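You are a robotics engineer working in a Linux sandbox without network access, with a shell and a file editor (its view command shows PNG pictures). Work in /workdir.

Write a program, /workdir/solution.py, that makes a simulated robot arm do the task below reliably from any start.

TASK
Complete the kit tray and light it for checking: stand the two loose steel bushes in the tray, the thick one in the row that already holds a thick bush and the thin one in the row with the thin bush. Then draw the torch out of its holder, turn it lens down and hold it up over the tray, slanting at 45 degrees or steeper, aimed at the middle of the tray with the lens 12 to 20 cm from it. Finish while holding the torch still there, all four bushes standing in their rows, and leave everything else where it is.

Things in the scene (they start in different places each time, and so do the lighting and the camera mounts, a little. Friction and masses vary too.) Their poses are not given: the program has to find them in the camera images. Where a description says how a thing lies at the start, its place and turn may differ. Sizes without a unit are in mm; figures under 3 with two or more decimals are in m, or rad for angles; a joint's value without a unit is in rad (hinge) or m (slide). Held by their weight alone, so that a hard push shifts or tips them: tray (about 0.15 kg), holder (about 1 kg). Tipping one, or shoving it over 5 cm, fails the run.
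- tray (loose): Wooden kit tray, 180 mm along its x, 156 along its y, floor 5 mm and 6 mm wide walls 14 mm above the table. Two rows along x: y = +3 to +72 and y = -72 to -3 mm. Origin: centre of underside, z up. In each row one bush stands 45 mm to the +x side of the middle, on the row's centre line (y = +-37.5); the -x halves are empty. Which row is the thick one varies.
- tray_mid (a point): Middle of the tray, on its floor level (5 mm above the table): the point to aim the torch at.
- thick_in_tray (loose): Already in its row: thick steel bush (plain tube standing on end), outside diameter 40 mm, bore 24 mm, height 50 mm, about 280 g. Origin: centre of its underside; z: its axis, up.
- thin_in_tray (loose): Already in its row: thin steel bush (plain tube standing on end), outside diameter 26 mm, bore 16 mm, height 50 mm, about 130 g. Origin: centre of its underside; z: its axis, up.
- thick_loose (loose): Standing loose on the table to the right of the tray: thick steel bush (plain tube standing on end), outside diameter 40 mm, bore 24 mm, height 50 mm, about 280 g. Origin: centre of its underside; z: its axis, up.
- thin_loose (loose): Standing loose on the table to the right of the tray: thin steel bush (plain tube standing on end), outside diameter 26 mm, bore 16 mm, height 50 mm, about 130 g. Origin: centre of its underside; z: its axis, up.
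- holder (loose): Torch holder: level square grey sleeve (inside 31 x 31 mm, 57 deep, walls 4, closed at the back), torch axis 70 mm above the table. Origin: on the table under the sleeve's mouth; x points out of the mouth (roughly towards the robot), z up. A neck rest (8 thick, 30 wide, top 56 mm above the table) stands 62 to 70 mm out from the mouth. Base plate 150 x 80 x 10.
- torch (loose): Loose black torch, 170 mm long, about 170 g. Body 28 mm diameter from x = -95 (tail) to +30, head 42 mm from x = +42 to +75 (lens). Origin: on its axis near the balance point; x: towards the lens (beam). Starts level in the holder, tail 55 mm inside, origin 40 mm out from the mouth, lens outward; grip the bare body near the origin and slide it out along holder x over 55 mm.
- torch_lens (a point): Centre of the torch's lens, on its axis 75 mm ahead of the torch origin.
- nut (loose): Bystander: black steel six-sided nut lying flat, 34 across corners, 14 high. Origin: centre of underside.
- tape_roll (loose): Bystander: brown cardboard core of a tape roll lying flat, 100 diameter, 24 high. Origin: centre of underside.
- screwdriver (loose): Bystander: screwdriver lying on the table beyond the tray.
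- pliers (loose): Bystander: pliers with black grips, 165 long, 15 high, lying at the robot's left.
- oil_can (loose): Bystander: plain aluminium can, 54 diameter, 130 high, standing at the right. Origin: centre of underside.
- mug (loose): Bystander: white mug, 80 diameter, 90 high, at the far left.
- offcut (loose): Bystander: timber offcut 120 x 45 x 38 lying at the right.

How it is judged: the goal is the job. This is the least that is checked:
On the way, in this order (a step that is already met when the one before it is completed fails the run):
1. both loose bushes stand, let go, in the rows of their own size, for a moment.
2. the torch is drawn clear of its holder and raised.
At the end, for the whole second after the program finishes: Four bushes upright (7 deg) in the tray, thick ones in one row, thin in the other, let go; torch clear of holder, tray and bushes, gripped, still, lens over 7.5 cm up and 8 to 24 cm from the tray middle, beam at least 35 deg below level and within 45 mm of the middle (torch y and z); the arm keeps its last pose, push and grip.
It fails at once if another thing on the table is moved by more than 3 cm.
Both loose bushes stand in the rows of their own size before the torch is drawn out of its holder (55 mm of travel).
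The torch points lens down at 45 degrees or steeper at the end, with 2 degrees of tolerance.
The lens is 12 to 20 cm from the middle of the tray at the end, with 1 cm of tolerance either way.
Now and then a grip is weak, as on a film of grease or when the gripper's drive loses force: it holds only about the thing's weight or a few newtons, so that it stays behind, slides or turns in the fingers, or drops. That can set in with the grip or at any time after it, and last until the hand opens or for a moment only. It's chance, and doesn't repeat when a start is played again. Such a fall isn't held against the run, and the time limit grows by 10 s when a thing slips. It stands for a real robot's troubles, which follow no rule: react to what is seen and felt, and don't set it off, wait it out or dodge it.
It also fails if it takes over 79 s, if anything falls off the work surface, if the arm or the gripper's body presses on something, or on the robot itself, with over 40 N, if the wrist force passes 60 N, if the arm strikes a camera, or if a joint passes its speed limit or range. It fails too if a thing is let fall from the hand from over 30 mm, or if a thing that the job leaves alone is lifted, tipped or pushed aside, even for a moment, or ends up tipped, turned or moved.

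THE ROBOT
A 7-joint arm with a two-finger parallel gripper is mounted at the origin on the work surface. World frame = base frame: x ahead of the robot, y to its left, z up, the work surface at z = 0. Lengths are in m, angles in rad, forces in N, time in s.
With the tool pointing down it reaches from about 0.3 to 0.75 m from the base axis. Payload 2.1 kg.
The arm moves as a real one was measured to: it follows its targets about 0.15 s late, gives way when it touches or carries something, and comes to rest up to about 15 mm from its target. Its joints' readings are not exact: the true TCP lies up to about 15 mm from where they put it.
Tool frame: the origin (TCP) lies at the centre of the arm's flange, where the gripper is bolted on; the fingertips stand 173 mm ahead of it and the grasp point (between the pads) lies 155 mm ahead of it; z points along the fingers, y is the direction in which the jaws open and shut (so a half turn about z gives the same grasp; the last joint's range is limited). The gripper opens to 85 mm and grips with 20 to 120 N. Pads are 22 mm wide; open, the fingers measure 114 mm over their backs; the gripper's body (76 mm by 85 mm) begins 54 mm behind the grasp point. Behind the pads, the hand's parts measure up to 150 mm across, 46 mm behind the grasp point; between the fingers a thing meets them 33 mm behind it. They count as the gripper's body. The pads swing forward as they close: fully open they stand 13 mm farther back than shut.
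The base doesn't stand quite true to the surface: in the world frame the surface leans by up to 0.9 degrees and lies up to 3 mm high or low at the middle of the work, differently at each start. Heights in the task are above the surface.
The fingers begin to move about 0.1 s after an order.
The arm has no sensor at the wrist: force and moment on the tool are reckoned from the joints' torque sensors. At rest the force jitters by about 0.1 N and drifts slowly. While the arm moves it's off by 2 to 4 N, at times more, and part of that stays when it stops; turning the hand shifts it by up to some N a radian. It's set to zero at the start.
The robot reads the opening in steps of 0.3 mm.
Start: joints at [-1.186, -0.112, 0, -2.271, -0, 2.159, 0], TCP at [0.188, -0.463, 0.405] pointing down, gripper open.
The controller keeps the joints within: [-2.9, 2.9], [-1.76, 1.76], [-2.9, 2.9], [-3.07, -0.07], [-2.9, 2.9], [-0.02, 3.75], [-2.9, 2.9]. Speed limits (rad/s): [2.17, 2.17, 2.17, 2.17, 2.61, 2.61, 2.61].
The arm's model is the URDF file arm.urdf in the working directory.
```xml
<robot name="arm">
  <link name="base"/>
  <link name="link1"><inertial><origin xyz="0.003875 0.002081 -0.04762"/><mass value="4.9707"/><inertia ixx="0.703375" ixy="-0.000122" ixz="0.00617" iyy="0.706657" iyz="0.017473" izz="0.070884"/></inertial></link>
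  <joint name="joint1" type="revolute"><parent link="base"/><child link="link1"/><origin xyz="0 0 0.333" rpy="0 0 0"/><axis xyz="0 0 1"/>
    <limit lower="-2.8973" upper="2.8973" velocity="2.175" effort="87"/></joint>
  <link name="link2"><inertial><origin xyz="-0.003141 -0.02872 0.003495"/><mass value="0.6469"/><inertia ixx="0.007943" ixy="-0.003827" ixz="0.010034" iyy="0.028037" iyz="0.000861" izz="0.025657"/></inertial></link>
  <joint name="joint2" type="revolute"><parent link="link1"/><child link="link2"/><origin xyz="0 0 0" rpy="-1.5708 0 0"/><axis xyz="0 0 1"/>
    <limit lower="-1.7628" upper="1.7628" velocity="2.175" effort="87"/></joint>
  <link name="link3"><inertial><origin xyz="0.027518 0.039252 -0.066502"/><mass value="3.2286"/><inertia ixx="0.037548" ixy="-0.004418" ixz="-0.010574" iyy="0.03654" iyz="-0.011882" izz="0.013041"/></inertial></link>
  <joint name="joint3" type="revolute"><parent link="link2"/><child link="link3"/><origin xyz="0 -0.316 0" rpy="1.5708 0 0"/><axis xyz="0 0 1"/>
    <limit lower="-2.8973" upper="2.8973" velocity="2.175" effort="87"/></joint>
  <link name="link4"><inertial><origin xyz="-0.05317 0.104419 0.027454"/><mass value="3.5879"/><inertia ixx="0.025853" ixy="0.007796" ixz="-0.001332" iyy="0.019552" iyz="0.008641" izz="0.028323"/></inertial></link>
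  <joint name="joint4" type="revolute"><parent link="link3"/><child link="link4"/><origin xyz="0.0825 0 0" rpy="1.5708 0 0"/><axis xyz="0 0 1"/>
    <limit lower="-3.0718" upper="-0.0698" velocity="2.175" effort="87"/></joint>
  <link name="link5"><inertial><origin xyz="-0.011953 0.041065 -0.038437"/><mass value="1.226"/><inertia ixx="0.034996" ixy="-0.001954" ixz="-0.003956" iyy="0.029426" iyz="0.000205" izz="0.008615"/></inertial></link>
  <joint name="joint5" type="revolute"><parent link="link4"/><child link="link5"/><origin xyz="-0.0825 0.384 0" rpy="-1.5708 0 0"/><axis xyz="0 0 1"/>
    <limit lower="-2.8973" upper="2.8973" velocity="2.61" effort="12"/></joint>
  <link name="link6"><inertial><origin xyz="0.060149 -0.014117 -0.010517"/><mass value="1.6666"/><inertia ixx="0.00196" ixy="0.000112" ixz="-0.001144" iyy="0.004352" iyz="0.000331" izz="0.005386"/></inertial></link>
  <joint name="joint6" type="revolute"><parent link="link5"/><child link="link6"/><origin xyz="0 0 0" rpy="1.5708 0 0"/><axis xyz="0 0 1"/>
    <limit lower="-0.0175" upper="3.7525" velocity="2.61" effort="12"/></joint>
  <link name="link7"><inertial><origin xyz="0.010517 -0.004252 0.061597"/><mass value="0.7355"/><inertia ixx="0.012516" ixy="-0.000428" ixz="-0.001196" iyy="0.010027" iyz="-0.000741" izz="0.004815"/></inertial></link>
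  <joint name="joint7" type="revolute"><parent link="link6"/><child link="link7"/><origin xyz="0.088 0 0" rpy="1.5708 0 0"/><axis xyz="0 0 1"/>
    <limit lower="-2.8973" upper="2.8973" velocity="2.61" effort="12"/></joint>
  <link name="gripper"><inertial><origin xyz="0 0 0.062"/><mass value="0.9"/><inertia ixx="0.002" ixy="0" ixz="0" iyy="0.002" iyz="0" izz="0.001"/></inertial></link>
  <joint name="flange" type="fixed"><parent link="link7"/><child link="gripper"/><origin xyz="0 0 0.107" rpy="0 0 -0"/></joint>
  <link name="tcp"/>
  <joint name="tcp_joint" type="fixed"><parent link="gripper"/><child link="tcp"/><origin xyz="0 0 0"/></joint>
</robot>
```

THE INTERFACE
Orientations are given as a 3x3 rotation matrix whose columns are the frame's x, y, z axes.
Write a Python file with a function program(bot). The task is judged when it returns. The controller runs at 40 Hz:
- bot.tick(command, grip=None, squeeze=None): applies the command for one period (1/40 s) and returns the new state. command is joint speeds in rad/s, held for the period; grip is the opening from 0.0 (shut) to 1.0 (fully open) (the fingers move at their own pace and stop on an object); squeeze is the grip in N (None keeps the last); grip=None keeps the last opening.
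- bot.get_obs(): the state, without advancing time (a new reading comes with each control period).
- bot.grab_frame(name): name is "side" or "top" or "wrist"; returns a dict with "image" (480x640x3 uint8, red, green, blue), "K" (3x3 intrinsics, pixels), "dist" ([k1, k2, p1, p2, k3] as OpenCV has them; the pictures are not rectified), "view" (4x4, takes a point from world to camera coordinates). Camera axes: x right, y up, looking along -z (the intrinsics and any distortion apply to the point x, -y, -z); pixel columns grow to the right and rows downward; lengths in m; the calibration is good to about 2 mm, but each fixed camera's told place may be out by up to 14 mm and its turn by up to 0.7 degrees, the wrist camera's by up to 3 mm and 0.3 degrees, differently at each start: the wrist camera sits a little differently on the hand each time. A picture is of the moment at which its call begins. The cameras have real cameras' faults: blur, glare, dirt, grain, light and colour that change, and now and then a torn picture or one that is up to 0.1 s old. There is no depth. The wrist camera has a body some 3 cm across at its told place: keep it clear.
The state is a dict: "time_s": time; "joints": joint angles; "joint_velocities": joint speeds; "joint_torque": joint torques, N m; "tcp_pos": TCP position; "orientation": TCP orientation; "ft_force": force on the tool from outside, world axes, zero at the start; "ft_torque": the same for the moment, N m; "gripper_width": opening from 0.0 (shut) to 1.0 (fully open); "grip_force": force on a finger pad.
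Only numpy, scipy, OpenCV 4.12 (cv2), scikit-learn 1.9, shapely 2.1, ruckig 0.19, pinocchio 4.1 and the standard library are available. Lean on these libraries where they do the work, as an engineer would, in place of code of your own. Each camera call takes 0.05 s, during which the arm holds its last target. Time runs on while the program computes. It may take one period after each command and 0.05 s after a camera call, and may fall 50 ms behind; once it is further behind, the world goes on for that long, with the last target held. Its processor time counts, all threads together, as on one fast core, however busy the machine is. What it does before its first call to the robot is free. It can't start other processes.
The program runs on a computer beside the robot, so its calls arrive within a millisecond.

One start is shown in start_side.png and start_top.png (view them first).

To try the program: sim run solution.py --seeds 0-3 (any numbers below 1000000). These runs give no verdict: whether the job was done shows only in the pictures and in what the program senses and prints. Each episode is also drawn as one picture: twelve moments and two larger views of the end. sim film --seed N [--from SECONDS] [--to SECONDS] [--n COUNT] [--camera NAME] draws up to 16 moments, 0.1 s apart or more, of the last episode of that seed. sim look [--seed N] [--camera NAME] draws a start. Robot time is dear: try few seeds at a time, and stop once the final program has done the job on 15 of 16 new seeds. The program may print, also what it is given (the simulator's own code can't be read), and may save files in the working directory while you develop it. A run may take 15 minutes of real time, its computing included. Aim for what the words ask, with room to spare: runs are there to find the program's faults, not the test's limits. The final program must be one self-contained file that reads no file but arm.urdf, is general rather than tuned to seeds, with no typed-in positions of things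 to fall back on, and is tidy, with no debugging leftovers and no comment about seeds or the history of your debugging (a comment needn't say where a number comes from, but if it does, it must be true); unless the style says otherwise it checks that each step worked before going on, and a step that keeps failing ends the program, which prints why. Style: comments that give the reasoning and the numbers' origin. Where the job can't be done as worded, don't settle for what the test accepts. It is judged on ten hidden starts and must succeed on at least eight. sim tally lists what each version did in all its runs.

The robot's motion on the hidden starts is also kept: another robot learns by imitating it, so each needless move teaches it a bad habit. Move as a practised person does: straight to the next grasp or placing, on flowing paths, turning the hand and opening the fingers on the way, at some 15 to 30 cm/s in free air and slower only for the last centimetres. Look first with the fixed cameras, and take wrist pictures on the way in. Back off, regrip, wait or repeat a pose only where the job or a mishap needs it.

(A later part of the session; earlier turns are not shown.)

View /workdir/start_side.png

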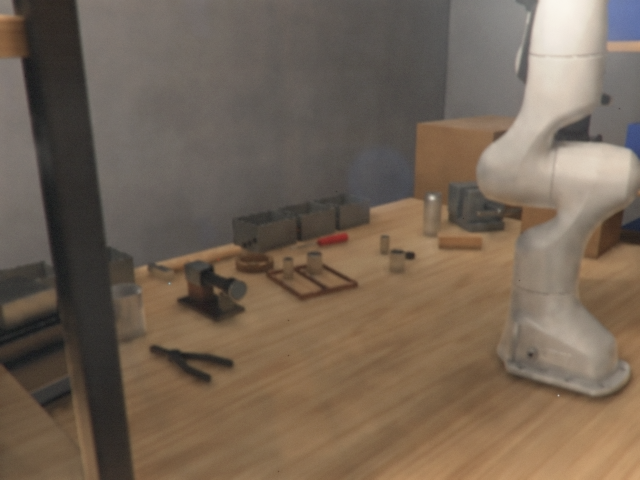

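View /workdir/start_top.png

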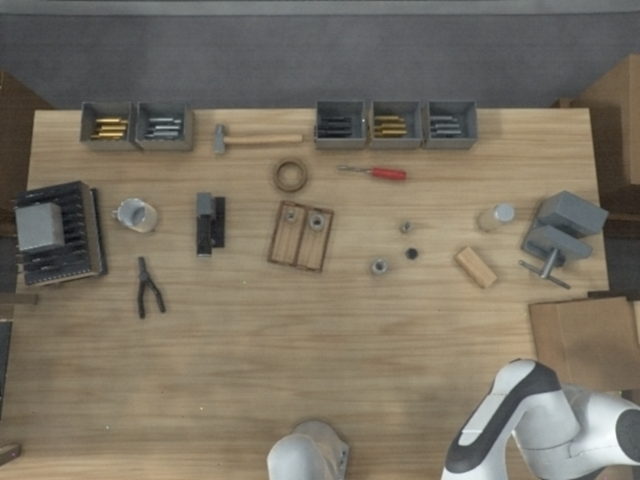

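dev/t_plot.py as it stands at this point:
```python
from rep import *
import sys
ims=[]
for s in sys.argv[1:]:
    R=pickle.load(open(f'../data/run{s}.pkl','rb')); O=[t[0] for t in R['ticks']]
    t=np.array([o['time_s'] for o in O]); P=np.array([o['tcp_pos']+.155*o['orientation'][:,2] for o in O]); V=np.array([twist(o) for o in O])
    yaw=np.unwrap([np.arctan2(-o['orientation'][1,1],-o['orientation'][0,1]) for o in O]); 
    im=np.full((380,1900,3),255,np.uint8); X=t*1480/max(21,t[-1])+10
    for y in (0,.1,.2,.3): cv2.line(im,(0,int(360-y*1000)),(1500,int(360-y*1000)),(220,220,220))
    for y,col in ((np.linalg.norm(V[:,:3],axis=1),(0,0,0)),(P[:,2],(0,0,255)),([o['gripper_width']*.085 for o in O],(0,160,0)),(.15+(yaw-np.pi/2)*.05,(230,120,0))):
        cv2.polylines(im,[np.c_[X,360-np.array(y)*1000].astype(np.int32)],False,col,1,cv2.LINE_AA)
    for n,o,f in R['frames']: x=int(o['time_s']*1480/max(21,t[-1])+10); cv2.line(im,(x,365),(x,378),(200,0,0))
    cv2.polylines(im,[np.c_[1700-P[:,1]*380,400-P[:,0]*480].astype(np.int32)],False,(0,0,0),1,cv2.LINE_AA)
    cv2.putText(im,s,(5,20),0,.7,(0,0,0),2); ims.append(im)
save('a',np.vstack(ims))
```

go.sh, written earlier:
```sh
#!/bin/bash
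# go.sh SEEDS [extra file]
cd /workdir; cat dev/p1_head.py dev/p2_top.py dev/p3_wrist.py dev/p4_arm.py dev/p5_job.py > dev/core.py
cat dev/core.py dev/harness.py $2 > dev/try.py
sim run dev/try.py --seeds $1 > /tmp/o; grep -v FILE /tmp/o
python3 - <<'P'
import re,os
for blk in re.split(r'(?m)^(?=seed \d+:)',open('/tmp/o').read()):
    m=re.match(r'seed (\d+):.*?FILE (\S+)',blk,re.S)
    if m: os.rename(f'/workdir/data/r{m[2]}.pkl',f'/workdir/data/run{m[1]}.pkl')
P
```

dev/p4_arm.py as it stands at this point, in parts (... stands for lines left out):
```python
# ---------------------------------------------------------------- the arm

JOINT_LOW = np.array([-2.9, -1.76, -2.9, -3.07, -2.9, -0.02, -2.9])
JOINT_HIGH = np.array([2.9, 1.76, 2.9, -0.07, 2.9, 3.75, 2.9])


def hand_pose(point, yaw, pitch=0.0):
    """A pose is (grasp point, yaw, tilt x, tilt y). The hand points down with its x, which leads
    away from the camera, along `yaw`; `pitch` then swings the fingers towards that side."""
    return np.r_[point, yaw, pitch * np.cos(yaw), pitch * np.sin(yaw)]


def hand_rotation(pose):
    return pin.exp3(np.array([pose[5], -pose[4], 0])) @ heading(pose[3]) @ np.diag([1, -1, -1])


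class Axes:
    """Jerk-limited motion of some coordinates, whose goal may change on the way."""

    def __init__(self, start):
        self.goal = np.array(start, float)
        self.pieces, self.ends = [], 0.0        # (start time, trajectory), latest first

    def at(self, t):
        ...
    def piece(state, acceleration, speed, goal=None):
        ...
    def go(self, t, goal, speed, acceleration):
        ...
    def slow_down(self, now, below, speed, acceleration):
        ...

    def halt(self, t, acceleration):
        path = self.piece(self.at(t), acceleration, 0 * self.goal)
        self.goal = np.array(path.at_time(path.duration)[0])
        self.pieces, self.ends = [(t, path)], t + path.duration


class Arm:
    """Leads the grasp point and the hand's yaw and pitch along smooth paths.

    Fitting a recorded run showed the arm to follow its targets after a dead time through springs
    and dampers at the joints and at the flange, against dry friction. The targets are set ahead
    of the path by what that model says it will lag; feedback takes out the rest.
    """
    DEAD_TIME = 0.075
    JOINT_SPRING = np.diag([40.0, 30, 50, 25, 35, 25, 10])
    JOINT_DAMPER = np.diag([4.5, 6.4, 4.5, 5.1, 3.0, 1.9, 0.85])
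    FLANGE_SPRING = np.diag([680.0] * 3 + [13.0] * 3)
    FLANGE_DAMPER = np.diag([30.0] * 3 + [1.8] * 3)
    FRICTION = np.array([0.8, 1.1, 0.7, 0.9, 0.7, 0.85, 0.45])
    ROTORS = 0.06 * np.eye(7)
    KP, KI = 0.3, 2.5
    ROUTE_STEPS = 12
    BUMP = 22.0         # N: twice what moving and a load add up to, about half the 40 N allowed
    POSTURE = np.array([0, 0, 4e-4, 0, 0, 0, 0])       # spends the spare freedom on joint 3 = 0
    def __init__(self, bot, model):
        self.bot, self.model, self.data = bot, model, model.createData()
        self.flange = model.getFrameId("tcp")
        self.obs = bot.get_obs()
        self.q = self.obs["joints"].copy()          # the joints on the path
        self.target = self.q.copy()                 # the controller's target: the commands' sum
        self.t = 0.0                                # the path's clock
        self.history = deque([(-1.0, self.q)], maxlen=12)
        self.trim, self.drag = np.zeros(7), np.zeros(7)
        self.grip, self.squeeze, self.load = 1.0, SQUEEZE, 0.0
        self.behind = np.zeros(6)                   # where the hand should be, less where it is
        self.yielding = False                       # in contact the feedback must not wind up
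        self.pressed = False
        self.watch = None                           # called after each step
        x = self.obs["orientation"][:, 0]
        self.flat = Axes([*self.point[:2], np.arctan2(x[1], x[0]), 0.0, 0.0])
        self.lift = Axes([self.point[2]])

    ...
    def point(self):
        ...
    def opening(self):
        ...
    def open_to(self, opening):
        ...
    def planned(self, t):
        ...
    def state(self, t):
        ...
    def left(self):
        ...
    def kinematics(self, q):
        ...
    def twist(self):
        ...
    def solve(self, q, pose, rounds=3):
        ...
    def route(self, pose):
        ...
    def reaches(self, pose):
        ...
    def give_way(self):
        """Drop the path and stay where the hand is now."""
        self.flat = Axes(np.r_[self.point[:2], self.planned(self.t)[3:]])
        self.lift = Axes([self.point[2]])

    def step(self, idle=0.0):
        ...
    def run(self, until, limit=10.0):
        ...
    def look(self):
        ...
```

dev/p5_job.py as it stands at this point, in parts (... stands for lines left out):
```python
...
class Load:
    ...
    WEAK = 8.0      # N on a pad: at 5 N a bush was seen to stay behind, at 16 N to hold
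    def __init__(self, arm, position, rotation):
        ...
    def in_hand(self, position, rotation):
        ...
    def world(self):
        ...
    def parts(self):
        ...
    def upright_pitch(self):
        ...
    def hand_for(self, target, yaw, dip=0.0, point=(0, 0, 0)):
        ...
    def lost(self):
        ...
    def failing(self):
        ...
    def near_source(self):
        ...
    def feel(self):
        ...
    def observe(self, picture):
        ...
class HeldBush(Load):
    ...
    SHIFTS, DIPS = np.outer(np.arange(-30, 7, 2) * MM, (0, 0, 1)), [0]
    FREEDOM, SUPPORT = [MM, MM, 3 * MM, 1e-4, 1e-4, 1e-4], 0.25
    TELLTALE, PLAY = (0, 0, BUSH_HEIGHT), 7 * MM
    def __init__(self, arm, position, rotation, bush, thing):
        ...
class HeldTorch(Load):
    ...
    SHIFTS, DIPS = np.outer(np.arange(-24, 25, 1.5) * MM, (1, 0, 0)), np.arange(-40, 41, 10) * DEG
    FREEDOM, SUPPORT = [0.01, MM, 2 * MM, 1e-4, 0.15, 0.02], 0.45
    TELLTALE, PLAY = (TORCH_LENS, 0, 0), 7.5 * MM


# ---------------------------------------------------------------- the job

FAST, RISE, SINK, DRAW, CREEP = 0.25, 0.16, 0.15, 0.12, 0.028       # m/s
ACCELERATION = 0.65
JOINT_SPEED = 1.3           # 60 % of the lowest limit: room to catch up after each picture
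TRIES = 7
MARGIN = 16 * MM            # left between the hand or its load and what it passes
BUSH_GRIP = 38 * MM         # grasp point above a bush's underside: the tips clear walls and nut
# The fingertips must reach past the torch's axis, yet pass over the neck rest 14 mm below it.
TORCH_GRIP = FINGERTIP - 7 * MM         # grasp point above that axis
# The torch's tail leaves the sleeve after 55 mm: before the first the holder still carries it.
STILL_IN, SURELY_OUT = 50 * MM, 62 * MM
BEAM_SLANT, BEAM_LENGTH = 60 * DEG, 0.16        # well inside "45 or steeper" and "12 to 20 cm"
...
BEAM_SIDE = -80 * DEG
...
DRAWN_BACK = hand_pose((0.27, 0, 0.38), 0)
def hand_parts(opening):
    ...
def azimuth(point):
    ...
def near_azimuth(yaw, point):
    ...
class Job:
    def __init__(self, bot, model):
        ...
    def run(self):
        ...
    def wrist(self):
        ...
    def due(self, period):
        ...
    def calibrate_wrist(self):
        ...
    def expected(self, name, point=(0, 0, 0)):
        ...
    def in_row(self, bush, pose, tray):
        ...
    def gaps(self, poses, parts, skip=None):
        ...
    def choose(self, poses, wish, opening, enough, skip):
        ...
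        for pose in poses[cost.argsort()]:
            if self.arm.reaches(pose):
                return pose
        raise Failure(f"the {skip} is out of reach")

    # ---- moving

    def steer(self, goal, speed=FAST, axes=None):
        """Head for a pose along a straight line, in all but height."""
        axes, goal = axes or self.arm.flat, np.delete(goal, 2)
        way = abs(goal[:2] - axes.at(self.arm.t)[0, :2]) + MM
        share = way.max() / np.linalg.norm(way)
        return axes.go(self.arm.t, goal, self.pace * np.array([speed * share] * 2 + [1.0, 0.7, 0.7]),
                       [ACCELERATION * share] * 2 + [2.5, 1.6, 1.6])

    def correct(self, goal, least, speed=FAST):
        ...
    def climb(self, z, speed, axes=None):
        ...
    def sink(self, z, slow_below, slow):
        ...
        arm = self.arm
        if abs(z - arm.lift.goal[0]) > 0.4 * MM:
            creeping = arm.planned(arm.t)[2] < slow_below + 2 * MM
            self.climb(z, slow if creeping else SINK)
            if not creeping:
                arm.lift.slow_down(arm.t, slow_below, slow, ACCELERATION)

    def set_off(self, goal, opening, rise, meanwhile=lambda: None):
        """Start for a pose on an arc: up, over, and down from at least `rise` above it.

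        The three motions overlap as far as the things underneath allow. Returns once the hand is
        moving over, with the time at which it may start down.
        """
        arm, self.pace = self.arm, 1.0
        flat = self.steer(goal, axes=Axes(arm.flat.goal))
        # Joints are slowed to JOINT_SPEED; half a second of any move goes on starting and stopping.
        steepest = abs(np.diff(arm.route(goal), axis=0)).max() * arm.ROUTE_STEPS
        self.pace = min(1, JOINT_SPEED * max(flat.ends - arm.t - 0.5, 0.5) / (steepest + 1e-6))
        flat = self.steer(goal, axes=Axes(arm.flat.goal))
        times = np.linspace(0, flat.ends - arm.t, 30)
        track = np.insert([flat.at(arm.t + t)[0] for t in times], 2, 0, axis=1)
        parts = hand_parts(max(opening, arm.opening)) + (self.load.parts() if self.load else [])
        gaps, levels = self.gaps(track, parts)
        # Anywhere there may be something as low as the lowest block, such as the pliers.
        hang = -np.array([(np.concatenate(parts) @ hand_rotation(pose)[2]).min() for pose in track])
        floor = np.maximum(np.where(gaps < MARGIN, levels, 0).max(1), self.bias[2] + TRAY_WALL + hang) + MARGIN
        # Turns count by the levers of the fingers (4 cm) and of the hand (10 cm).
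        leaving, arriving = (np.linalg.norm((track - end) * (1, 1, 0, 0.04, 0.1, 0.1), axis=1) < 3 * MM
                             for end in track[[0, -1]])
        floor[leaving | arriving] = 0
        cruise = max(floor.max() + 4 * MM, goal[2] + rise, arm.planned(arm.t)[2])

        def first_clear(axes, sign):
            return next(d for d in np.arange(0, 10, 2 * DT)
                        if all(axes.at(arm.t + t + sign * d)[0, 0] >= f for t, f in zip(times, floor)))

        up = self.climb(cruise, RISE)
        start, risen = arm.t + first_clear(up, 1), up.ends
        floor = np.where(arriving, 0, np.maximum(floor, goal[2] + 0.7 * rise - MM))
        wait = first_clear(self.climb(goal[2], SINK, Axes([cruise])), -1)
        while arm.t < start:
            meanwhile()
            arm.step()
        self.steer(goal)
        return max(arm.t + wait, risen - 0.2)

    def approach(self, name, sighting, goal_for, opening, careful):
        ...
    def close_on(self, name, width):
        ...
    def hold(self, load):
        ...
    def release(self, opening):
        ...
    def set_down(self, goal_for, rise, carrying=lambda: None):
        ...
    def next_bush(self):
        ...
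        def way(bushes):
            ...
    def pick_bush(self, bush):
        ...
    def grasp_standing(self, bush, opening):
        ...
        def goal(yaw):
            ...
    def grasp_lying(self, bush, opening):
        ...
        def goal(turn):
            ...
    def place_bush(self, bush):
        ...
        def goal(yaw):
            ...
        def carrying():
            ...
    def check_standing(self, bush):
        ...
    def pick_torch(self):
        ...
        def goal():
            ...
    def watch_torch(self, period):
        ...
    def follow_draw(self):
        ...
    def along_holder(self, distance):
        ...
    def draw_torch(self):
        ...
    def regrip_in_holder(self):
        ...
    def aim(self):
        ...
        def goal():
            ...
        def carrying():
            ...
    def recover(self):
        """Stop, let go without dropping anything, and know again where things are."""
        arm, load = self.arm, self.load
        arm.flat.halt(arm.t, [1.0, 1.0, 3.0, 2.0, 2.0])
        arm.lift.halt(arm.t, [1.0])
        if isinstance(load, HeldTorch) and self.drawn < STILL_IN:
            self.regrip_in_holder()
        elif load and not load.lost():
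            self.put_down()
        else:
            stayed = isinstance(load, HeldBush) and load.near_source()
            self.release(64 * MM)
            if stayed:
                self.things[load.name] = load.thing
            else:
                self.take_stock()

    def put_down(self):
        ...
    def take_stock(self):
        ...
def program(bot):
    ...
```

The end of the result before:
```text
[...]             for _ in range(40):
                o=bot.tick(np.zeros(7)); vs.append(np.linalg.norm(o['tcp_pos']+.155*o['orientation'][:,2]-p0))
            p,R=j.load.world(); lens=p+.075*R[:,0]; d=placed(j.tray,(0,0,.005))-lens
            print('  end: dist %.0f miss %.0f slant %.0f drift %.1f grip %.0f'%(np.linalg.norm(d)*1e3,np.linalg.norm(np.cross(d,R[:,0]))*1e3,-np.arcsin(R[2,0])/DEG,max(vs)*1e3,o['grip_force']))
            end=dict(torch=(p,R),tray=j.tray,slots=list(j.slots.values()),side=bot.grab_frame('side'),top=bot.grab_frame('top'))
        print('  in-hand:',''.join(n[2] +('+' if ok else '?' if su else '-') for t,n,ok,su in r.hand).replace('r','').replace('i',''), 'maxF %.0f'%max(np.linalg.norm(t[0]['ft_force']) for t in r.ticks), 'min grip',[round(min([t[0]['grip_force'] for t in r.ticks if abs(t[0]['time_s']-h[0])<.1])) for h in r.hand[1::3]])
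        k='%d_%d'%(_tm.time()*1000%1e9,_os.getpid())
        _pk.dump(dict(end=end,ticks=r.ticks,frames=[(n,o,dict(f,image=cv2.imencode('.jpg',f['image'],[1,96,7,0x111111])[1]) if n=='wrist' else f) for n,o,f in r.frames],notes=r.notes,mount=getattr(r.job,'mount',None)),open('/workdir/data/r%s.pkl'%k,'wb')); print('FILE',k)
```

```bash
cd /workdir/dev; cat > t_spike.py <<'E'
import pickle,sys,numpy as np
np.set_printoptions(precision=1,suppress=True,linewidth=200)
for s in sys.argv[1:]:
    d=pickle.load(open(f'/workdir/data/run{s}.pkl','rb'))
    T=d['ticks']; F=np.array([np.linalg.norm(t[0]['ft_force']) for t in T]); i=F.argmax()
    print('seed',s,'max',F[i])
    for t in T[max(i-10,0):i+10]:
        o=t[0]; p=o['tcp_pos']+.155*o['orientation'][:,2]
        print('%.2f'%o['time_s'],p*1e3,t[3][:3]*1e3,o['ft_force'],'%.1f %.0f'%(o['gripper_width']*85,o['grip_force']),t[2])
E
python3 t_spike.py 26
python3 - <<'E'
import pickle,numpy as np
np.set_printoptions(precision=1,suppress=True,linewidth=200)
for s in (25,26):
    d=pickle.load(open(f'/workdir/data/run{s}.pkl','rb'))
    print(s)
    for n in d['notes']:
        if n[1]=='standing_outline':
            o=d['frames'][n[0]][1]; p=o['tcp_pos']+.155*o['orientation'][:,2]
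            print('%.2f'%o['time_s'],p*1e3,'v%.2f'%n[2],None if n[3] is None else (n[3][:3]*1e3,round(n[3][4]*1e3,1),round(n[3][5],2)),n[4][:3]*1e3,n[5])
E
```

```text
seed 26 max 35.23779685396014
10.06 [ 486.  -167.5   63.6] [ 486.4 -167.    61.5] [-0.2  0.9 -1.8] 37.8 61 0.0
10.08 [ 486.1 -167.5   61.5] [ 486.4 -167.    59.4] [-0.1  1.3 -2.2] 37.8 61 0.0
10.11 [ 486.1 -167.6   59.4] [ 486.4 -167.    57.4] [-2.   0.9 -2.2] 37.8 61 0.0
10.13 [ 486.1 -167.6   57.4] [ 486.4 -167.    55.6] [-1.6  0.7 -2.6] 37.8 61 0.0
10.16 [ 486.1 -167.6   55.6] [ 486.4 -167.    54. ] [-0.9  0.5 -2.3] 37.8 61 0.0
10.18 [ 486.1 -167.5   53.9] [ 486.4 -167.    52.7] [ 0.3  1.3 -1.9] 37.8 61 0.0
10.21 [ 486.1 -167.5   52.5] [ 486.4 -167.    51.6] [-0.6  1.2 -2.5] 37.8 61 0.0
10.23 [ 486.  -167.5   51.1] [ 486.4 -167.    50.8] [ 1.3  1.  -2.8] 37.8 61 0.0
10.26 [ 485.9 -167.5   50. ] [ 486.4 -167.    50. ] [ 0.3  1.4 -3.4] 37.8 61 0.0
10.28 [ 485.9 -167.5   48.9] [ 486.4 -167.    49.3] [ 0.1  0.5 -2.2] 37.8 61 0.0
10.31 [ 485.9 -167.4   48. ] [ 486.4 -167.    48.6] [-8.6  6.7 33.5] 37.8 66 0.0
10.33 [ 486.4 -167.5   48.3] [ 486.4 -167.    46.5] [ 0.7  1.5 -1.5] 37.8 61 0.6823529411764706
10.36 [ 486.6 -167.6   48.3] [ 486.4 -167.    46.5] [-0.2  2.3 -1.4] 37.8 61 0.6823529411764706
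10.38 [ 486.7 -167.6   48.2] [ 486.4 -167.    46.5] [-2.4  3.1  5.6] 37.8 62 0.6823529411764706
10.41 [ 486.7 -167.6   48.2] [ 486.4 -167.    45.8] [-1.8  2.6  3.4] 37.8 62 0.6823529411764706
10.43 [ 486.6 -167.6   48. ] [ 486.4 -167.    45.2] [-0.7  2.7 -0.1] 40.1 0 0.6823529411764706
10.46 [ 486.5 -167.5   47.8] [ 486.4 -167.    44.7] [0.  2.3 0.1] 43.7 0 0.6823529411764706
10.48 [ 486.3 -167.5   47.5] [ 486.4 -167.    44.3] [ 0.1  1.8 -0.8] 47.3 0 0.6823529411764706
10.51 [ 486.2 -167.4   47.2] [ 486.4 -167.    44.8] [-0.5  1.8 -0.2] 50.9 0 0.6823529411764706
10.53 [ 486.1 -167.4   47.1] [ 486.4 -167.    44.8] [-0.3  2.2 -0.8] 54.5 0 0.6823529411764706
25
1.88 [ 355.9 -395.5  203.1] v0.29 None [ 474. -346.    0.] 0
2.02 [ 390.7 -380.8  181.3] v0.28 None [ 474. -346.    0.] 0
2.17 [ 424.6 -367.1  159. ] v0.27 None [ 474. -346.    0.] 0
2.33 [ 453.4 -355.   136. ] v0.22 (array([ 489.4, -361.4,    0. ]), np.float64(8.8), np.float64(0.84)) [ 489.4 -361.4    0. ] 1
2.48 [ 470.1 -347.7  114.5] v0.15 (array([ 489.2, -359.1,    3.1]), np.float64(6.4), np.float64(0.9)) [ 489.6 -360.     1.4] 2
2.62 [ 479.3 -350.9   93.3] v0.16 (array([ 489.1, -358.1,    4.2]), np.float64(4.4), np.float64(0.86)) [ 489.5 -359.1    2.4] 3
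2.77 [ 484.  -358.7   75.7] v0.09 (array([ 491.3, -359.3,    0.2]), np.float64(4.0), np.float64(0.81)) [ 490.2 -359.2    1.5] 4
6.40 [ 453.8 -171.1   54.5] v0.14 (array([ 452.4, -172. ,    6.5]), np.float64(3.8), np.float64(0.81)) [ 452.4 -172.     6.5] 1
7.40 [ 597.5 -164.   143.9] v0.25 (array([ 658.7, -168.3,    4. ]), np.float64(7.6), np.float64(0.92)) [ 658.7 -168.3    4. ] 1
7.55 [ 631.3 -162.7  138.7] v0.19 (array([ 659. , -168.7,    4.7]), np.float64(5.8), np.float64(0.94)) [ 659.  -168.5    4.3] 2
7.70 [ 651.4 -164.6  121.4] v0.16 (array([ 660.5, -168.7,    2.6]), np.float64(3.7), np.float64(0.92)) [ 660.1 -168.7    3.2] 3
7.85 [ 657.  -166.    99.4] v0.14 (array([ 659.9, -168.2,    4.2]), np.float64(3.5), np.float64(0.93)) [ 660.1 -168.5    3.5] 4
8.00 [ 657.1 -166.    81. ] v0.09 (array([ 660.3, -168. ,    3.9]), np.float64(2.9), np.float64(0.89)) [ 660.2 -168.4    3.6] 5
8.15 [ 654.6 -165.7   73.5] v0.01 (array([ 660.6, -167.9,    3.6]), np.float64(2.4), np.float64(0.85)) [ 660.3 -168.3    3.6] 6
11.78 [460.6 -95.9  58.5] v0.14 (array([460.2, -96.5,   8.8]), np.float64(3.0), np.float64(0.88)) [460.2 -96.5   8.8] 1
26
1.96 [ 398.9 -407.2  196.7] v0.29 None [ 518.  -374.5    0. ] 0
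2.11 [ 435.5 -397.1  173.4] v0.28 None [ 518.  -374.5    0. ] 0
2.26 [ 471.1 -387.7  151.2] v0.27 None [ 518.  -374.5    0. ] 0
2.41 [ 499.7 -379.8  128.8] v0.21 (array([ 546. , -397.8,   -0.8]), np.float64(8.9), np.float64(0.83)) [ 546.  -397.8   -0.8] 1
2.56 [ 514.9 -375.1  109.9] v0.11 (array([ 545.1, -395.8,    2.9]), np.float64(5.8), np.float64(0.86)) [ 545.5 -396.5    1.4] 2
2.71 [ 523.2 -379.1  103.6] v0.08 (array([ 545.1, -395.4,    2.1]), np.float64(5.7), np.float64(0.88)) [ 545.5 -396.1    1.5] 3
2.86 [ 533.6 -386.7  102.3] v0.08 (array([ 544.1, -394.8,    2.9]), np.float64(5.2), np.float64(0.86)) [ 545.  -395.7    2.2] 4
3.01 [ 542.8 -393.3   94.2] v0.11 (array([ 543.2, -394.7,    5.2]), np.float64(4.3), np.float64(0.8)) [ 544.4 -395.3    3.3] 5
3.16 [ 544.4 -394.5   75.3] v0.14 (array([ 544.1, -395.1,    2.7]), np.float64(4.8), np.float64(0.78)) [ 544.3 -395.2    3.3] 6
6.98 [479.4 -95.7  54.4] v0.13 (array([476.4, -95.6,   7.1]), np.float64(3.7), np.float64(0.68)) [476.4 -95.6   7.1] 1
7.63 [ 441.7 -136.8  140.5] v0.24 (array([ 398.1, -188.3,    3.7]), np.float64(6.7), np.float64(0.84)) [ 398.1 -188.3    3.7] 1
7.78 [ 419.  -160.1  134.5] v0.19 (array([ 398.1, -187.9,    3.7]), np.float64(5.6), np.float64(0.88)) [ 398.2 -188.     3.7] 2
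7.93 [ 405.7 -177.6  117.5] v0.18 (array([ 397.6, -187.5,    4.1]), np.float64(4.7), np.float64(0.88)) [ 398.  -187.7    4. ] 3
8.08 [ 398.5 -186.4   94.5] v0.16 (array([ 397.3, -187. ,    4.5]), np.float64(3.8), np.float64(0.87)) [ 397.9 -187.4    4.5] 4
8.23 [ 397.9 -187.6   70.6] v0.16 (array([ 397.1, -186.7,    4.5]), np.float64(3.5), np.float64(0.8)) [ 397.7 -187.2    4.5] 5
10.81 [ 487.9 -168.    59.8] v0.14 (array([ 487.3, -167.6,    7.8]), np.float64(2.9), np.float64(0.76)) [ 487.3 -167.6    7.8] 1
```

```bash
cd /workdir/dev; python3 - <<'E'
import pickle,numpy as np
np.set_printoptions(precision=1,suppress=True,linewidth=200)
for s,a,b in ((25,7.2,8.9),(25,2.3,3.6),(26,2.3,3.5)):
    d=pickle.load(open(f'/workdir/data/run{s}.pkl','rb'))
    print(s)
    for t in d['ticks'][::2]:
        o=t[0]; p=o['tcp_pos']+.155*o['orientation'][:,2]
        if a<o['time_s']<b: print('%.2f'%o['time_s'],p*1e3,t[3][:3]*1e3,np.degrees(t[3][3:]))
E
cd /workdir; sim tally | tail -30
```

```text
25
7.25 [ 559.6 -166.5  145. ] [ 559.  -165.9  144.4] [-5.  0. -0.]
7.30 [ 572.3 -165.7  144.5] [ 571.5 -165.4  144.4] [-4.8  0.  -0. ]
7.35 [ 584.9 -164.8  144.2] [ 584.  -164.9  144.4] [-4.7  0.  -0. ]
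7.40 [ 597.5 -164.   143.9] [ 596.5 -164.4  144.4] [-4.5  0.  -0. ]
7.50 [ 621.4 -163.   141.7] [ 620.2 -163.5  142.2] [-4.3  0.  -0. ]
7.55 [ 631.3 -162.7  138.7] [ 630.5 -163.3  139.3] [-4.2  0.  -0. ]
7.65 [ 646.6 -163.9  128.3] [ 646.4 -164.3  128.6] [-4.1  0.  -0. ]
7.70 [ 651.4 -164.6  121.4] [ 651.9 -164.9  121.7] [-4.  0. -0.]
7.80 [ 656.1 -165.8  106.8] [ 658.2 -166.2  106.7] [-4.  0. -0.]
7.85 [ 657.  -166.    99.4] [ 659.  -166.6   99.2] [-3.9  0.  -0. ]
7.95 [ 657.6 -166.1   86.2] [ 658.  -167.    85.5] [-3.9  0.  -0. ]
8.00 [ 657.1 -166.    81. ] [ 656.7 -167.1   80.2] [-3.9  0.  -0. ]
8.10 [ 655.3 -165.7   74.7] [ 654.5 -167.5   74.4] [-3.9  0.  -0. ]
8.15 [ 654.6 -165.7   73.5] [ 654.2 -167.6   73.4] [-3.9  0.  -0. ]
8.25 [ 654.9 -166.1   73. ] [ 656.  -168.    73.2] [-3.8  0.  -0. ]
8.30 [ 655.7 -166.5   72.7] [ 657.5 -168.1   72.9] [-3.8  0.  -0. ]
8.35 [ 656.7 -167.    71.8] [ 658.9 -168.3   71.8] [-3.8  0.  -0. ]
8.40 [ 657.3 -167.3   69.6] [ 659.8 -168.5   69.5] [-3.8  0.  -0. ]
8.45 [ 657.9 -167.6   66.3] [ 660.1 -168.6   65.9] [-3.8  0.  -0. ]
8.50 [ 658.7 -167.8   62. ] [ 660.1 -168.7   61.4] [-3.8  0.  -0. ]
8.55 [ 659.3 -168.    57. ] [ 660.1 -168.7   56.5] [-3.8  0.  -0. ]
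8.60 [ 659.6 -168.    52. ] [ 660.1 -168.7   51.7] [-3.8  0.  -0. ]
8.65 [ 659.6 -168.1   47.5] [ 660.1 -168.7   47.4] [-3.8  0.  -0. ]
8.70 [ 659.6 -168.1   44.1] [ 660.1 -168.7   44.2] [-3.8  0.  -0. ]
8.75 [ 659.5 -168.    42.2] [ 660.1 -168.7   42.5] [-3.8  0.  -0. ]
8.80 [ 659.3 -168.    41.5] [ 660.1 -168.7   41.7] [-3.8  0.  -0. ]
8.85 [ 659.3 -168.    41.5] [ 660.1 -168.7   41.6] [-3.8  0.  -0. ]
25
2.40 [ 463.4 -350.7  124.8] [ 463.5 -350.3  124.8] [-18.   0.   0.]
2.45 [ 468.3 -348.5  117.8] [ 468.2 -348.5  117.7] [-17.2   0.    0. ]
2.55 [ 475.  -347.9  104.3] [ 474.9 -348.3  103.4] [-16.5   0.    0. ]
2.60 [ 478.1 -349.8   96.9] [ 477.6 -350.1   95.9] [-16.4   0.    0. ]
2.70 [ 482.3 -354.7   83.2] [ 481.1 -355.7   82.5] [-16.3   0.    0. ]
2.75 [ 483.5 -357.5   77.8] [ 482.1 -358.7   75.6] [-16.3   0.    0. ]
2.85 [ 484.9 -361.6   71.7] [ 484.1 -363.1   72.1] [-16.3   0.    0. ]
2.90 [ 485.5 -362.3   70.4] [ 485.2 -363.6   71. ] [-16.3   0.    0. ]
2.95 [ 486.  -362.4   69.6] [ 486.3 -363.2   70.3] [-16.2   0.    0. ]
3.00 [ 486.2 -362.    69. ] [ 487.4 -362.1   69.5] [-16.2   0.    0. ]
3.05 [ 486.5 -361.3   67.9] [ 488.6 -360.9   68.1] [-16.2   0.    0. ]
3.10 [ 487.4 -360.8   65.8] [ 489.6 -359.8   65.7] [-16.2   0.    0. ]
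3.15 [ 488.2 -360.5   62.5] [ 490.1 -359.3   62.1] [-16.1   0.    0. ]
3.20 [ 488.9 -360.3   58.2] [ 490.2 -359.2   57.6] [-16.1   0.    0. ]
3.25 [ 489.4 -359.9   53.4] [ 490.2 -359.2   52.8] [-16.1   0.   -0. ]
3.30 [ 489.7 -359.4   48.6] [ 490.2 -359.2   48.2] [-16.1   0.   -0. ]
3.35 [ 489.8 -358.9   44.5] [ 490.2 -359.2   44.3] [-16.1   0.   -0. ]
3.40 [ 489.8 -358.8   41.6] [ 490.2 -359.2   41.5] [-16.1   0.   -0. ]
3.45 [ 489.6 -358.7   40. ] [ 490.2 -359.2   40. ] [-16.1   0.   -0. ]
3.50 [ 489.5 -358.6   39.5] [ 490.2 -359.2   39.5] [-16.1   0.   -0. ]
3.55 [ 489.6 -358.6   39.5] [ 490.2 -359.2   39.5] [-16.1   0.   -0. ]
26
2.33 [ 486.8 -383.5  140.2] [ 486.9 -382.9  139.7] [-20.8   0.    0. ]
2.38 [ 495.9 -381.   132.6] [ 495.9 -380.5  132.2] [-19.4   0.    0. ]
2.48 [ 509.  -377.   118.3] [ 509.1 -376.9  117.9] [-17.3   0.    0. ]
2.53 [ 513.3 -375.6  112.3] [ 513.5 -375.8  112. ] [-16.6   0.    0. ]
2.63 [ 518.9 -375.8  105.2] [ 519.1 -376.5  104.9] [-16.1   0.    0. ]
2.68 [ 521.7 -377.9  103.9] [ 521.3 -378.4  103.5] [-16.1   0.    0. ]
2.78 [ 528.4 -383.   103.2] [ 526.3 -383.5  103. ] [-16.   0.   0.]
2.83 [ 532.  -385.5  102.7] [ 529.6 -385.9  102.9] [-16.   0.   0.]
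2.93 [ 538.2 -390.1   99.7] [ 537.2 -390.2  100.5] [-16.   0.   0.]
2.98 [ 541.5 -392.4   96.4] [ 540.6 -392.3   97.3] [-15.9   0.    0. ]
3.08 [ 544.4 -394.6   85.6] [ 544.7 -394.9   86.3] [-15.9   0.    0. ]
3.13 [ 544.5 -394.6   78.8] [ 545.2 -395.2   79.2] [-15.9   0.    0. ]
3.23 [ 544.5 -394.6   64.9] [ 544.7 -395.3   64.3] [-15.9   0.    0. ]
3.28 [ 544.8 -394.8   58.2] [ 544.4 -395.3   57.3] [-15.9   0.    0. ]
3.33 [ 544.8 -394.8   52.3] [ 544.4 -395.3   51.2] [-15.9   0.   -0. ]
3.38 [ 544.8 -394.8   47.6] [ 544.4 -395.3   46.6] [-15.9   0.   -0. ]
3.43 [ 544.7 -394.8   44.3] [ 544.4 -395.3   43.5] [-15.9   0.   -0. ]
3.48 [ 544.6 -394.7   42.3] [ 544.4 -395.3   42. ] [-15.9   0.   -0. ]
versions 1-4: 36 runs
version 5, dev/try.py: 6 runs, on seeds 0-5; peak wrist force 5 N, highest fall 0 mm, largest shift of a thing to be left alone 0 mm
version 6, dev/try.py: 8 runs, on seeds 2-9; peak wrist force 29 N, highest fall 1 mm, largest shift of a thing to be left alone 0 mm
version 7, dev/try.py: 4 runs, on seeds 2-5; peak wrist force 9 N, highest fall 0 mm, largest shift of a thing to be left alone 0 mm
version 8, dev/try.py: 4 runs, on seeds 10-13; peak wrist force 6 N, highest fall 38 mm, largest shift of a thing to be left alone 0 mm
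version 9, dev/try.py: 5 runs, on seeds 14-18; peak wrist force 9 N, highest fall 121 mm, largest shift of a thing to be left alone 3 mm
version 10, dev/try.py: 4 runs, on seeds 19-22; peak wrist force 9 N, highest fall 0 mm, largest shift of a thing to be left alone 0 mm
version 11, dev/try.py: 2 runs, on seeds 12,14; peak wrist force 20 N, highest fall 53 mm, largest shift of a thing to be left alone 43 mm
version 12, dev/try.py: 2 runs, on seeds 12,14; peak wrist force 10 N, highest fall 58 mm, largest shift of a thing to be left alone 22 mm
version 13, dev/try.py: 2 runs, on seeds 12,15; peak wrist force 32 N, highest fall 58 mm, largest shift of a thing to be left alone 18 mm
version 14, dev/try.py: 2 runs, on seeds 12,14; peak wrist force 8 N, highest fall 3 mm, largest shift of a thing to be left alone 3 mm
version 15, dev/try.py: 4 runs, on seeds 23-26; peak wrist force 9 N, highest fall 0 mm, largest shift of a thing to be left alone 0 mm
version 16, dev/try.py: 4 runs, on seeds 24-27; peak wrist force 10 N, highest fall 0 mm, largest shift of a thing to be left alone 0 mm
The program as it stands hasn't run.
```

```bash
cd /workdir/dev; cp p4_arm.py p4_old.txt; cp p5_job.py p5_old.txt; python3 - <<'E'
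s=open('p4_arm.py').read()
a=s.index('class Axes:'); b=s.index('class Arm:')
s=s[:a]+'''def at_rest(position):
    """A state is position, velocity and acceleration."""
    return np.outer((1.0, 0, 0), position)


def stroke(state, acceleration, speed, goal=None):
    """Jerk-limited motion from a state to rest at a goal or, without a goal, to a steady speed."""
    n = state.shape[1]
    order, path = ruckig.InputParameter(n), ruckig.Trajectory(n)
    order.current_position, order.current_velocity, order.current_acceleration = state
    order.max_acceleration, order.max_jerk = acceleration, np.multiply(acceleration, 6)
    if goal is None:
        order.control_interface, order.target_velocity = ruckig.ControlInterface.Velocity, speed
    else:
        # Starting exactly at the speed limit makes ruckig choose a needlessly slow path.
        order.target_position, order.max_velocity = goal, 1.001 * np.maximum(speed, abs(state[1]))
        order.synchronization = ruckig.Synchronization.Phase
    ruckig.Ruckig(n).calculate(order, path)
    return path


class Flat:
    """The hand's motion in all but height, as a sum of straight strokes. A correction is one more
    stroke laid over what is left of the others, so that the path bends without swerving."""

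    def __init__(self, start):
        self.goal, self.ends = np.array(start, float), 0.0
        self.strokes = []       # (start time, trajectory, its goal)

    def at(self, t):
        state = at_rest(self.goal)
        for began, path, goal in self.strokes:
            if t < began + path.duration:
                state += path.at_time(max(t - began, 0)) - at_rest(goal)
        return state

    def go(self, t, goal, speed, acceleration):
        path = stroke(at_rest(self.goal), acceleration, speed, goal)
        self.strokes = [s for s in self.strokes if s[0] + s[1].duration > t] + [(t, path, goal)]
        self.goal, self.ends = goal, max(self.ends, t + path.duration)
        return self

    def halt(self, t):
        path = stroke(self.at(t), [1.0, 1.0, 3.0, 2.0, 2.0], np.zeros(5))
        self.goal, self.ends = np.array(path.at_time(path.duration)[0]), t + path.duration
        self.strokes = [(t, path, self.goal)]


class Lift:
    """The hand's motion in height, whose goal and speed may change on the way."""

    def __init__(self, start):
        self.goal, self.ends = start, 0.0
        self.strokes = []       # (start time, trajectory), latest first

    def at(self, t):
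        if t >= self.ends or not self.strokes:
            return at_rest(self.goal)
        began, path = next((s for s in self.strokes if s[0] <= t), self.strokes[-1])
        return np.array(path.at_time(max(t - began, 0)))

    def go(self, t, goal, speed):
        path = stroke(self.at(t), [ACCELERATION], [speed], [goal])
        self.goal, self.strokes, self.ends = goal, [(t, path)], t + path.duration
        return self

    def slow_down(self, now, below, speed):
        """Let a descent brake in time to be down to `speed` at the height `below`."""
        for t in np.arange(now, self.ends, DT / 2):
            braking = stroke(self.at(t), [ACCELERATION], [-speed])
            state = np.array(braking.at_time(braking.duration))
            if state[0, 0] < below + 2 * MM:
                if state[0, 0] > self.goal + 0.15 * speed:      # else it is stopping anyway
                    rest = stroke(state, [ACCELERATION], [speed], [self.goal])
                    self.strokes[:0] = [(t + braking.duration, rest), (t, braking)]
                    self.ends = t + braking.duration + rest.duration
                return

    def halt(self, t):
        path = stroke(self.at(t), [1.0], [0.0])
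        self.goal, self.ends = path.at_time(path.duration)[0][0], t + path.duration
        self.strokes = [(t, path)]


'''+s[b:]
def rep(x,y):
    global s
    assert s.count(x)==1,(x,s.count(x)); s=s.replace(x,y)
rep('''JOINT_HIGH = np.array([2.9, 1.76, 2.9, -0.07, 2.9, 3.75, 2.9])
''','''JOINT_HIGH = np.array([2.9, 1.76, 2.9, -0.07, 2.9, 3.75, 2.9])
ACCELERATION = 0.65     # m/s^2
''')
rep('self.flat = Axes([*self','self.flat = Flat([*self')
rep('self.flat = Axes(np.r_','self.flat = Flat(np.r_')
s=s.replace('Axes([self.point[2]])','Lift(self.point[2])')
open('p4_arm.py','w').write(s)
s=open('p5_job.py').read()
rep('ACCELERATION = 0.65\n','')
a=s.index('    def steer('); b=s.index('    def set_off(')
s=s[:a]+'''    def steer(self, goal, speed=FAST, flat=None):
        """Head for a pose along a straight line, in all but height."""
        flat, goal = flat or self.arm.flat, np.delete(goal, 2)
        way = abs(goal[:2] - flat.goal[:2]) + MM
        share = way.max() / np.linalg.norm(way)
        return flat.go(self.arm.t, goal, self.pace * np.array([speed * share] * 2 + [1.0, 0.7, 0.7]),
                       [ACCELERATION * share] * 2 + [2.5, 1.6, 1.6])

    def correct(self, goal, least, speed=FAST):
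        if abs(np.delete(goal, 2) - self.arm.flat.goal).max() > least:
            self.steer(goal, speed)

    def climb(self, z, speed):
        return self.arm.lift.go(self.arm.t, z, speed)

    def sink(self, z, slow_below, slow):
        """Head down to z, at the `slow` speed from the height `slow_below` on."""
        arm = self.arm
        if abs(z - arm.lift.goal) > 0.4 * MM:
            creeping = arm.planned(arm.t)[2] < slow_below + 2 * MM
            self.climb(z, slow if creeping else SINK)
            if not creeping:
                arm.lift.slow_down(arm.t, slow_below, slow)

'''+s[b:]
s=s.replace('axes=Axes(arm.flat.goal)','flat=Flat(arm.flat.goal)')
rep('def first_clear(axes, sign):','def first_clear(lift, sign):')
rep('all(axes.at(arm.t','all(lift.at(arm.t')
rep('self.climb(goal[2], SINK, Axes([cruise]))','Lift(cruise).go(arm.t, goal[2], SINK)')
rep('arm.flat.halt(arm.t, [1.0, 1.0, 3.0, 2.0, 2.0])','arm.flat.halt(arm.t)')
rep('arm.lift.halt(arm.t, [1.0])','arm.lift.halt(arm.t)')
open('p5_job.py','w').write(s)
s=open('p2_top.py').read()
s=s.replace('spots_','places')
open('p2_top.py','w').write(s)
E
grep -n "Axes\|lift.goal" p?_*.py; ./go.sh 25-26; python3 t_plot.py 25 26
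```

```text
p5_job.py:260:        if abs(z - arm.lift.goal) > 0.4 * MM:
seed 25: ran (20.69 s, 0.67 s of it while the program computed)
  peaks (forces smoothed over 0.04 s; joint_speed as a share of its limit): {'wrist_N': 6.73, 'joint_speed': 0.5}
  printed:
      end: dist 160 miss 1 slant 60 drift 0.1 grip 60
      in-hand: +++++++++++++++++++ maxF 21 min grip [61, 61, 60, 0, 59, 60]
seed 26: ran (20.1 s, 0.57 s of it while the program computed)
  peaks (forces smoothed over 0.04 s; joint_speed as a share of its limit): {'wrist_N': 9.37, 'joint_speed': 0.43}
  printed:
      end: dist 159 miss 1 slant 60 drift 0.0 grip 59
      in-hand: -----++++++++++++++++ maxF 10 min grip [59, 59, 61, 61, 60, 59, 59]
seed 25 drawn, picture: /workdir/pics/film_85_25.png
seed 26 drawn, picture: /workdir/pics/film_85_26.png
2 run
```

View /tmp/a.png

```bash
cd /workdir/dev; cat t_plot.py; python3 - <<'E'
import pickle,numpy as np
np.set_printoptions(precision=1,suppress=True,linewidth=200)
for s,a,b in ((25,7.2,8.9),(25,2.3,3.6),(26,2.3,3.5)):
    d=pickle.load(open(f'/workdir/data/run{s}.pkl','rb'))
    print(s)
    for t in d['ticks'][::3]:
        o=t[0]; p=o['tcp_pos']+.155*o['orientation'][:,2]
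        if a<o['time_s']<b: print('%.2f'%o['time_s'],p*1e3,t[3][:3]*1e3,np.degrees(t[3][3:]))
E
```

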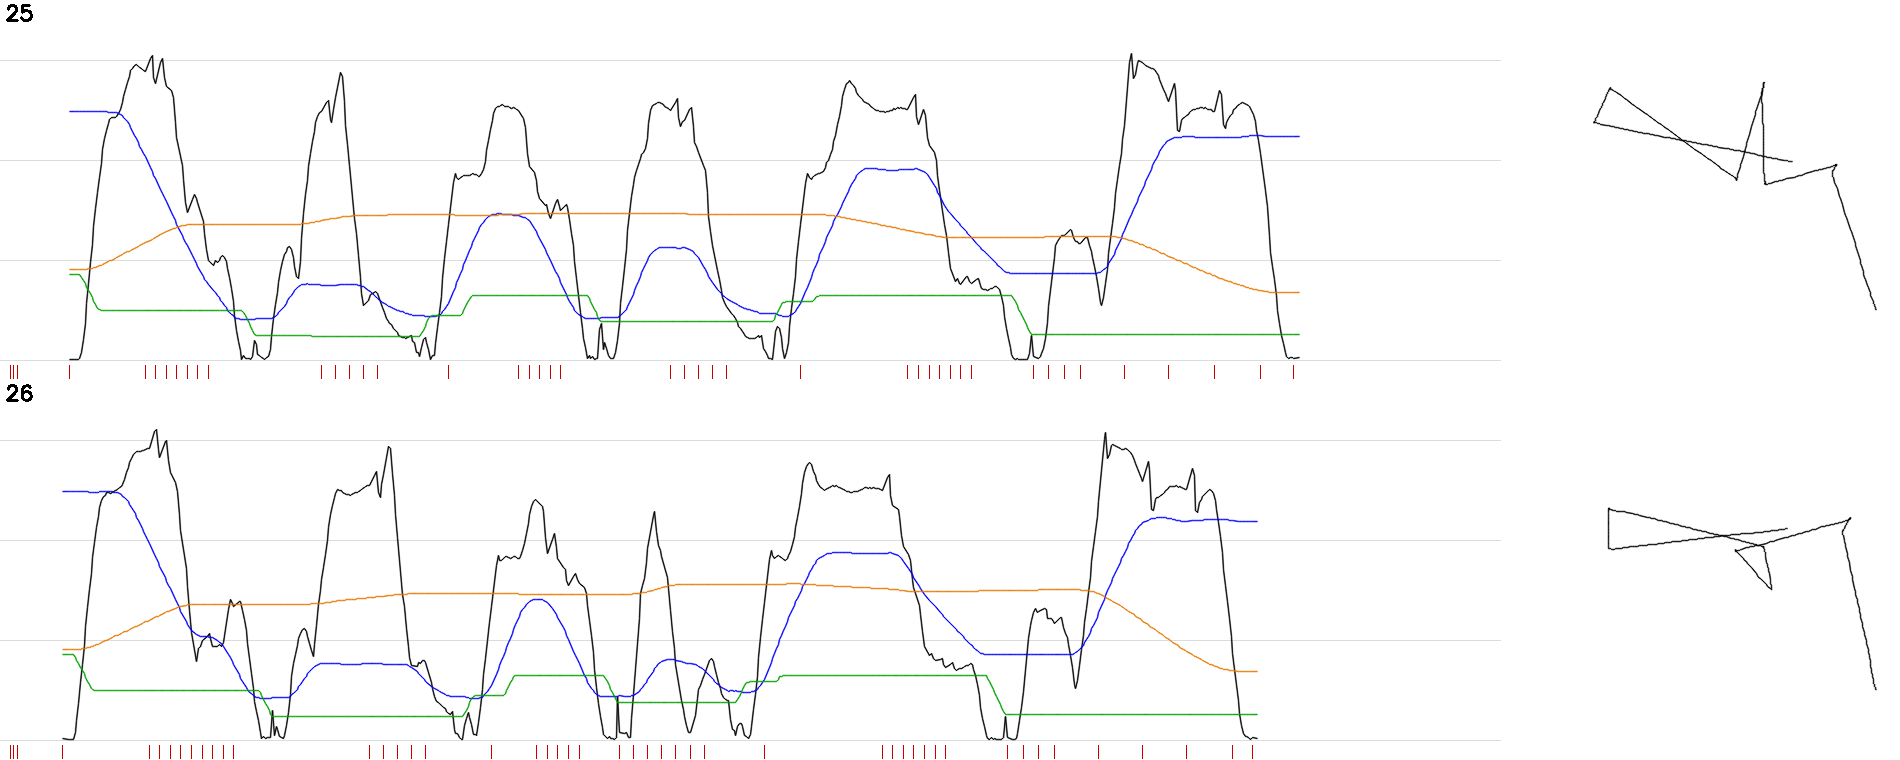

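```text
from rep import *
import sys
ims=[]
for s in sys.argv[1:]:
    R=pickle.load(open(f'../data/run{s}.pkl','rb')); O=[t[0] for t in R['ticks']]
    t=np.array([o['time_s'] for o in O]); P=np.array([o['tcp_pos']+.155*o['orientation'][:,2] for o in O]); V=np.array([twist(o) for o in O])
    yaw=np.unwrap([np.arctan2(-o['orientation'][1,1],-o['orientation'][0,1]) for o in O]); 
    im=np.full((380,1900,3),255,np.uint8); X=t*1480/max(21,t[-1])+10
    for y in (0,.1,.2,.3): cv2.line(im,(0,int(360-y*1000)),(1500,int(360-y*1000)),(220,220,220))
    for y,col in ((np.linalg.norm(V[:,:3],axis=1),(0,0,0)),(P[:,2],(0,0,255)),([o['gripper_width']*.085 for o in O],(0,160,0)),(.15+(yaw-np.pi/2)*.05,(230,120,0))):
        cv2.polylines(im,[np.c_[X,360-np.array(y)*1000].astype(np.int32)],False,col,1,cv2.LINE_AA)
    for n,o,f in R['frames']: x=int(o['time_s']*1480/max(21,t[-1])+10); cv2.line(im,(x,365),(x,378),(200,0,0))
    cv2.polylines(im,[np.c_[1700-P[:,1]*380,400-P[:,0]*480].astype(np.int32)],False,(0,0,0),1,cv2.LINE_AA)
    cv2.putText(im,s,(5,20),0,.7,(0,0,0),2); ims.append(im)
save('a',np.vstack(ims))
25
7.29 [ 615.3 -163.3  143. ] [ 614.4 -163.9  143.5] [-4.3  0.  -0. ]
7.37 [ 631.2 -162.7  139.1] [ 630.3 -163.6  139.6] [-4.1  0.  -0. ]
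7.49 [ 648.9 -165.3  125.3] [ 648.9 -166.1  125.6] [-3.9  0.  -0. ]
7.62 [ 655.8 -167.1  107.2] [ 657.8 -168.5  107.1] [-3.8  0.  -0. ]
7.74 [ 658.3 -167.8   88.9] [ 660.  -168.6   88.3] [-3.8  0.  -0. ]
7.82 [ 659.1 -168.    77.3] [ 660.1 -168.6   77. ] [-3.8  0.  -0. ]
7.94 [ 659.5 -168.1   58.6] [ 660.1 -168.6   58.7] [-3.8  0.  -0. ]
8.02 [ 659.3 -168.    49.5] [ 660.1 -168.6   49.7] [-3.8  0.  -0. ]
8.09 [ 659.1 -168.    44.1] [ 660.1 -168.6   44. ] [-3.8  0.  -0. ]
8.17 [ 658.9 -167.9   42. ] [ 660.1 -168.6   41.6] [-3.8  0.  -0. ]
8.24 [ 658.8 -167.9   41.8] [ 660.1 -168.6   41.2] [-3.8  0.  -0. ]
8.32 [ 658.8 -167.9   41.8] [ 660.1 -168.6   41.2] [-3.8  0.  -0. ]
8.39 [ 659.2 -167.9   42.4] [ 660.1 -168.6   41.2] [-3.8  0.  -0. ]
8.47 [ 659.3 -168.    42.2] [ 660.1 -168.6   41.2] [-3.8  0.  -0. ]
8.54 [ 659.5 -168.    42.4] [ 660.1 -168.6   41.5] [-3.8  0.  -0. ]
8.62 [ 659.8 -168.1   42.9] [ 660.1 -168.6   43.4] [-3.8  0.  -0. ]
8.69 [ 661.  -168.4   46.2] [ 660.1 -168.6   48.5] [-3.8  0.   0. ]
8.77 [ 661.9 -168.6   53.7] [ 660.1 -168.6   57.1] [-3.8 -0.   0. ]
8.84 [ 661.8 -168.6   65.2] [ 659.  -168.2   68.2] [-3.8 -0.   0. ]
25
2.32 [ 445.1 -358.8  143.7] [ 445.2 -357.8  143.4] [-21.3   0.    0. ]
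2.44 [ 463.4 -350.7  124.8] [ 463.5 -350.3  124.8] [-18.   0.   0.]
2.52 [ 470.1 -347.7  114.5] [ 470.1 -347.9  114.3] [-16.9   0.    0. ]
2.64 [ 477.7 -349.2   96.9] [ 477.4 -349.3   95.9] [-16.2   0.    0. ]
2.77 [ 484.7 -354.4   80.6] [ 484.4 -354.6   79.8] [-16.1   0.    0. ]
2.89 [ 489.5 -357.8   69.6] [ 489.  -358.3   69.2] [-16.1   0.    0. ]
2.97 [ 489.8 -358.1   62.3] [ 489.5 -358.8   62.9] [-16.1   0.    0. ]
3.04 [ 489.8 -358.1   54.6] [ 489.6 -358.8   55.5] [-16.1   0.   -0. ]
3.12 [ 489.7 -358.    47.6] [ 489.6 -358.8   48.3] [-16.1   0.   -0. ]
3.19 [ 489.6 -357.9   42.8] [ 489.6 -358.8   42.9] [-16.1   0.   -0. ]
3.27 [ 489.4 -357.8   40.9] [ 489.6 -358.8   40.5] [-16.1   0.   -0. ]
3.34 [ 489.3 -357.7   40.8] [ 489.6 -358.8   40. ] [-16.1   0.   -0. ]
3.42 [ 489.3 -357.7   40.8] [ 489.6 -358.8   40. ] [-16.1   0.   -0. ]
3.49 [ 489.6 -357.9   41.1] [ 489.6 -358.8   40. ] [-16.1   0.   -0. ]
3.57 [ 489.6 -358.    41.1] [ 489.6 -358.8   40. ] [-16.1   0.   -0. ]
26
2.38 [ 491.6 -382.3  136.4] [ 491.6 -381.6  135.9] [-20.   0.   0.]
2.50 [ 509.  -377.   118.3] [ 509.1 -376.9  117.9] [-17.3   0.    0. ]
2.58 [ 514.9 -375.   109.9] [ 515.2 -375.5  109.7] [-16.3   0.    0. ]
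2.70 [ 522.5 -377.7  103.9] [ 521.9 -377.7  103.5] [-15.9   0.    0. ]
2.83 [ 532.8 -385.2  102.8] [ 530.9 -384.4  103. ] [-15.9   0.    0. ]
2.95 [ 541.8 -391.7   99.5] [ 540.5 -392.3  100.5] [-15.9   0.    0. ]
3.02 [ 545.2 -394.1   94. ] [ 543.9 -395.    95.1] [-15.9   0.    0. ]
3.15 [ 544.8 -393.9   78.8] [ 545.1 -395.8   79.2] [-15.9   0.    0. ]
3.27 [ 545.1 -394.2   61.9] [ 544.1 -395.2   60.8] [-15.9   0.    0. ]
3.35 [ 545.2 -394.5   52.6] [ 544.  -395.1   51.4] [-15.9   0.   -0. ]
3.42 [ 545.  -394.5   46. ] [ 544.  -395.1   45.2] [-15.9   0.   -0. ]
```

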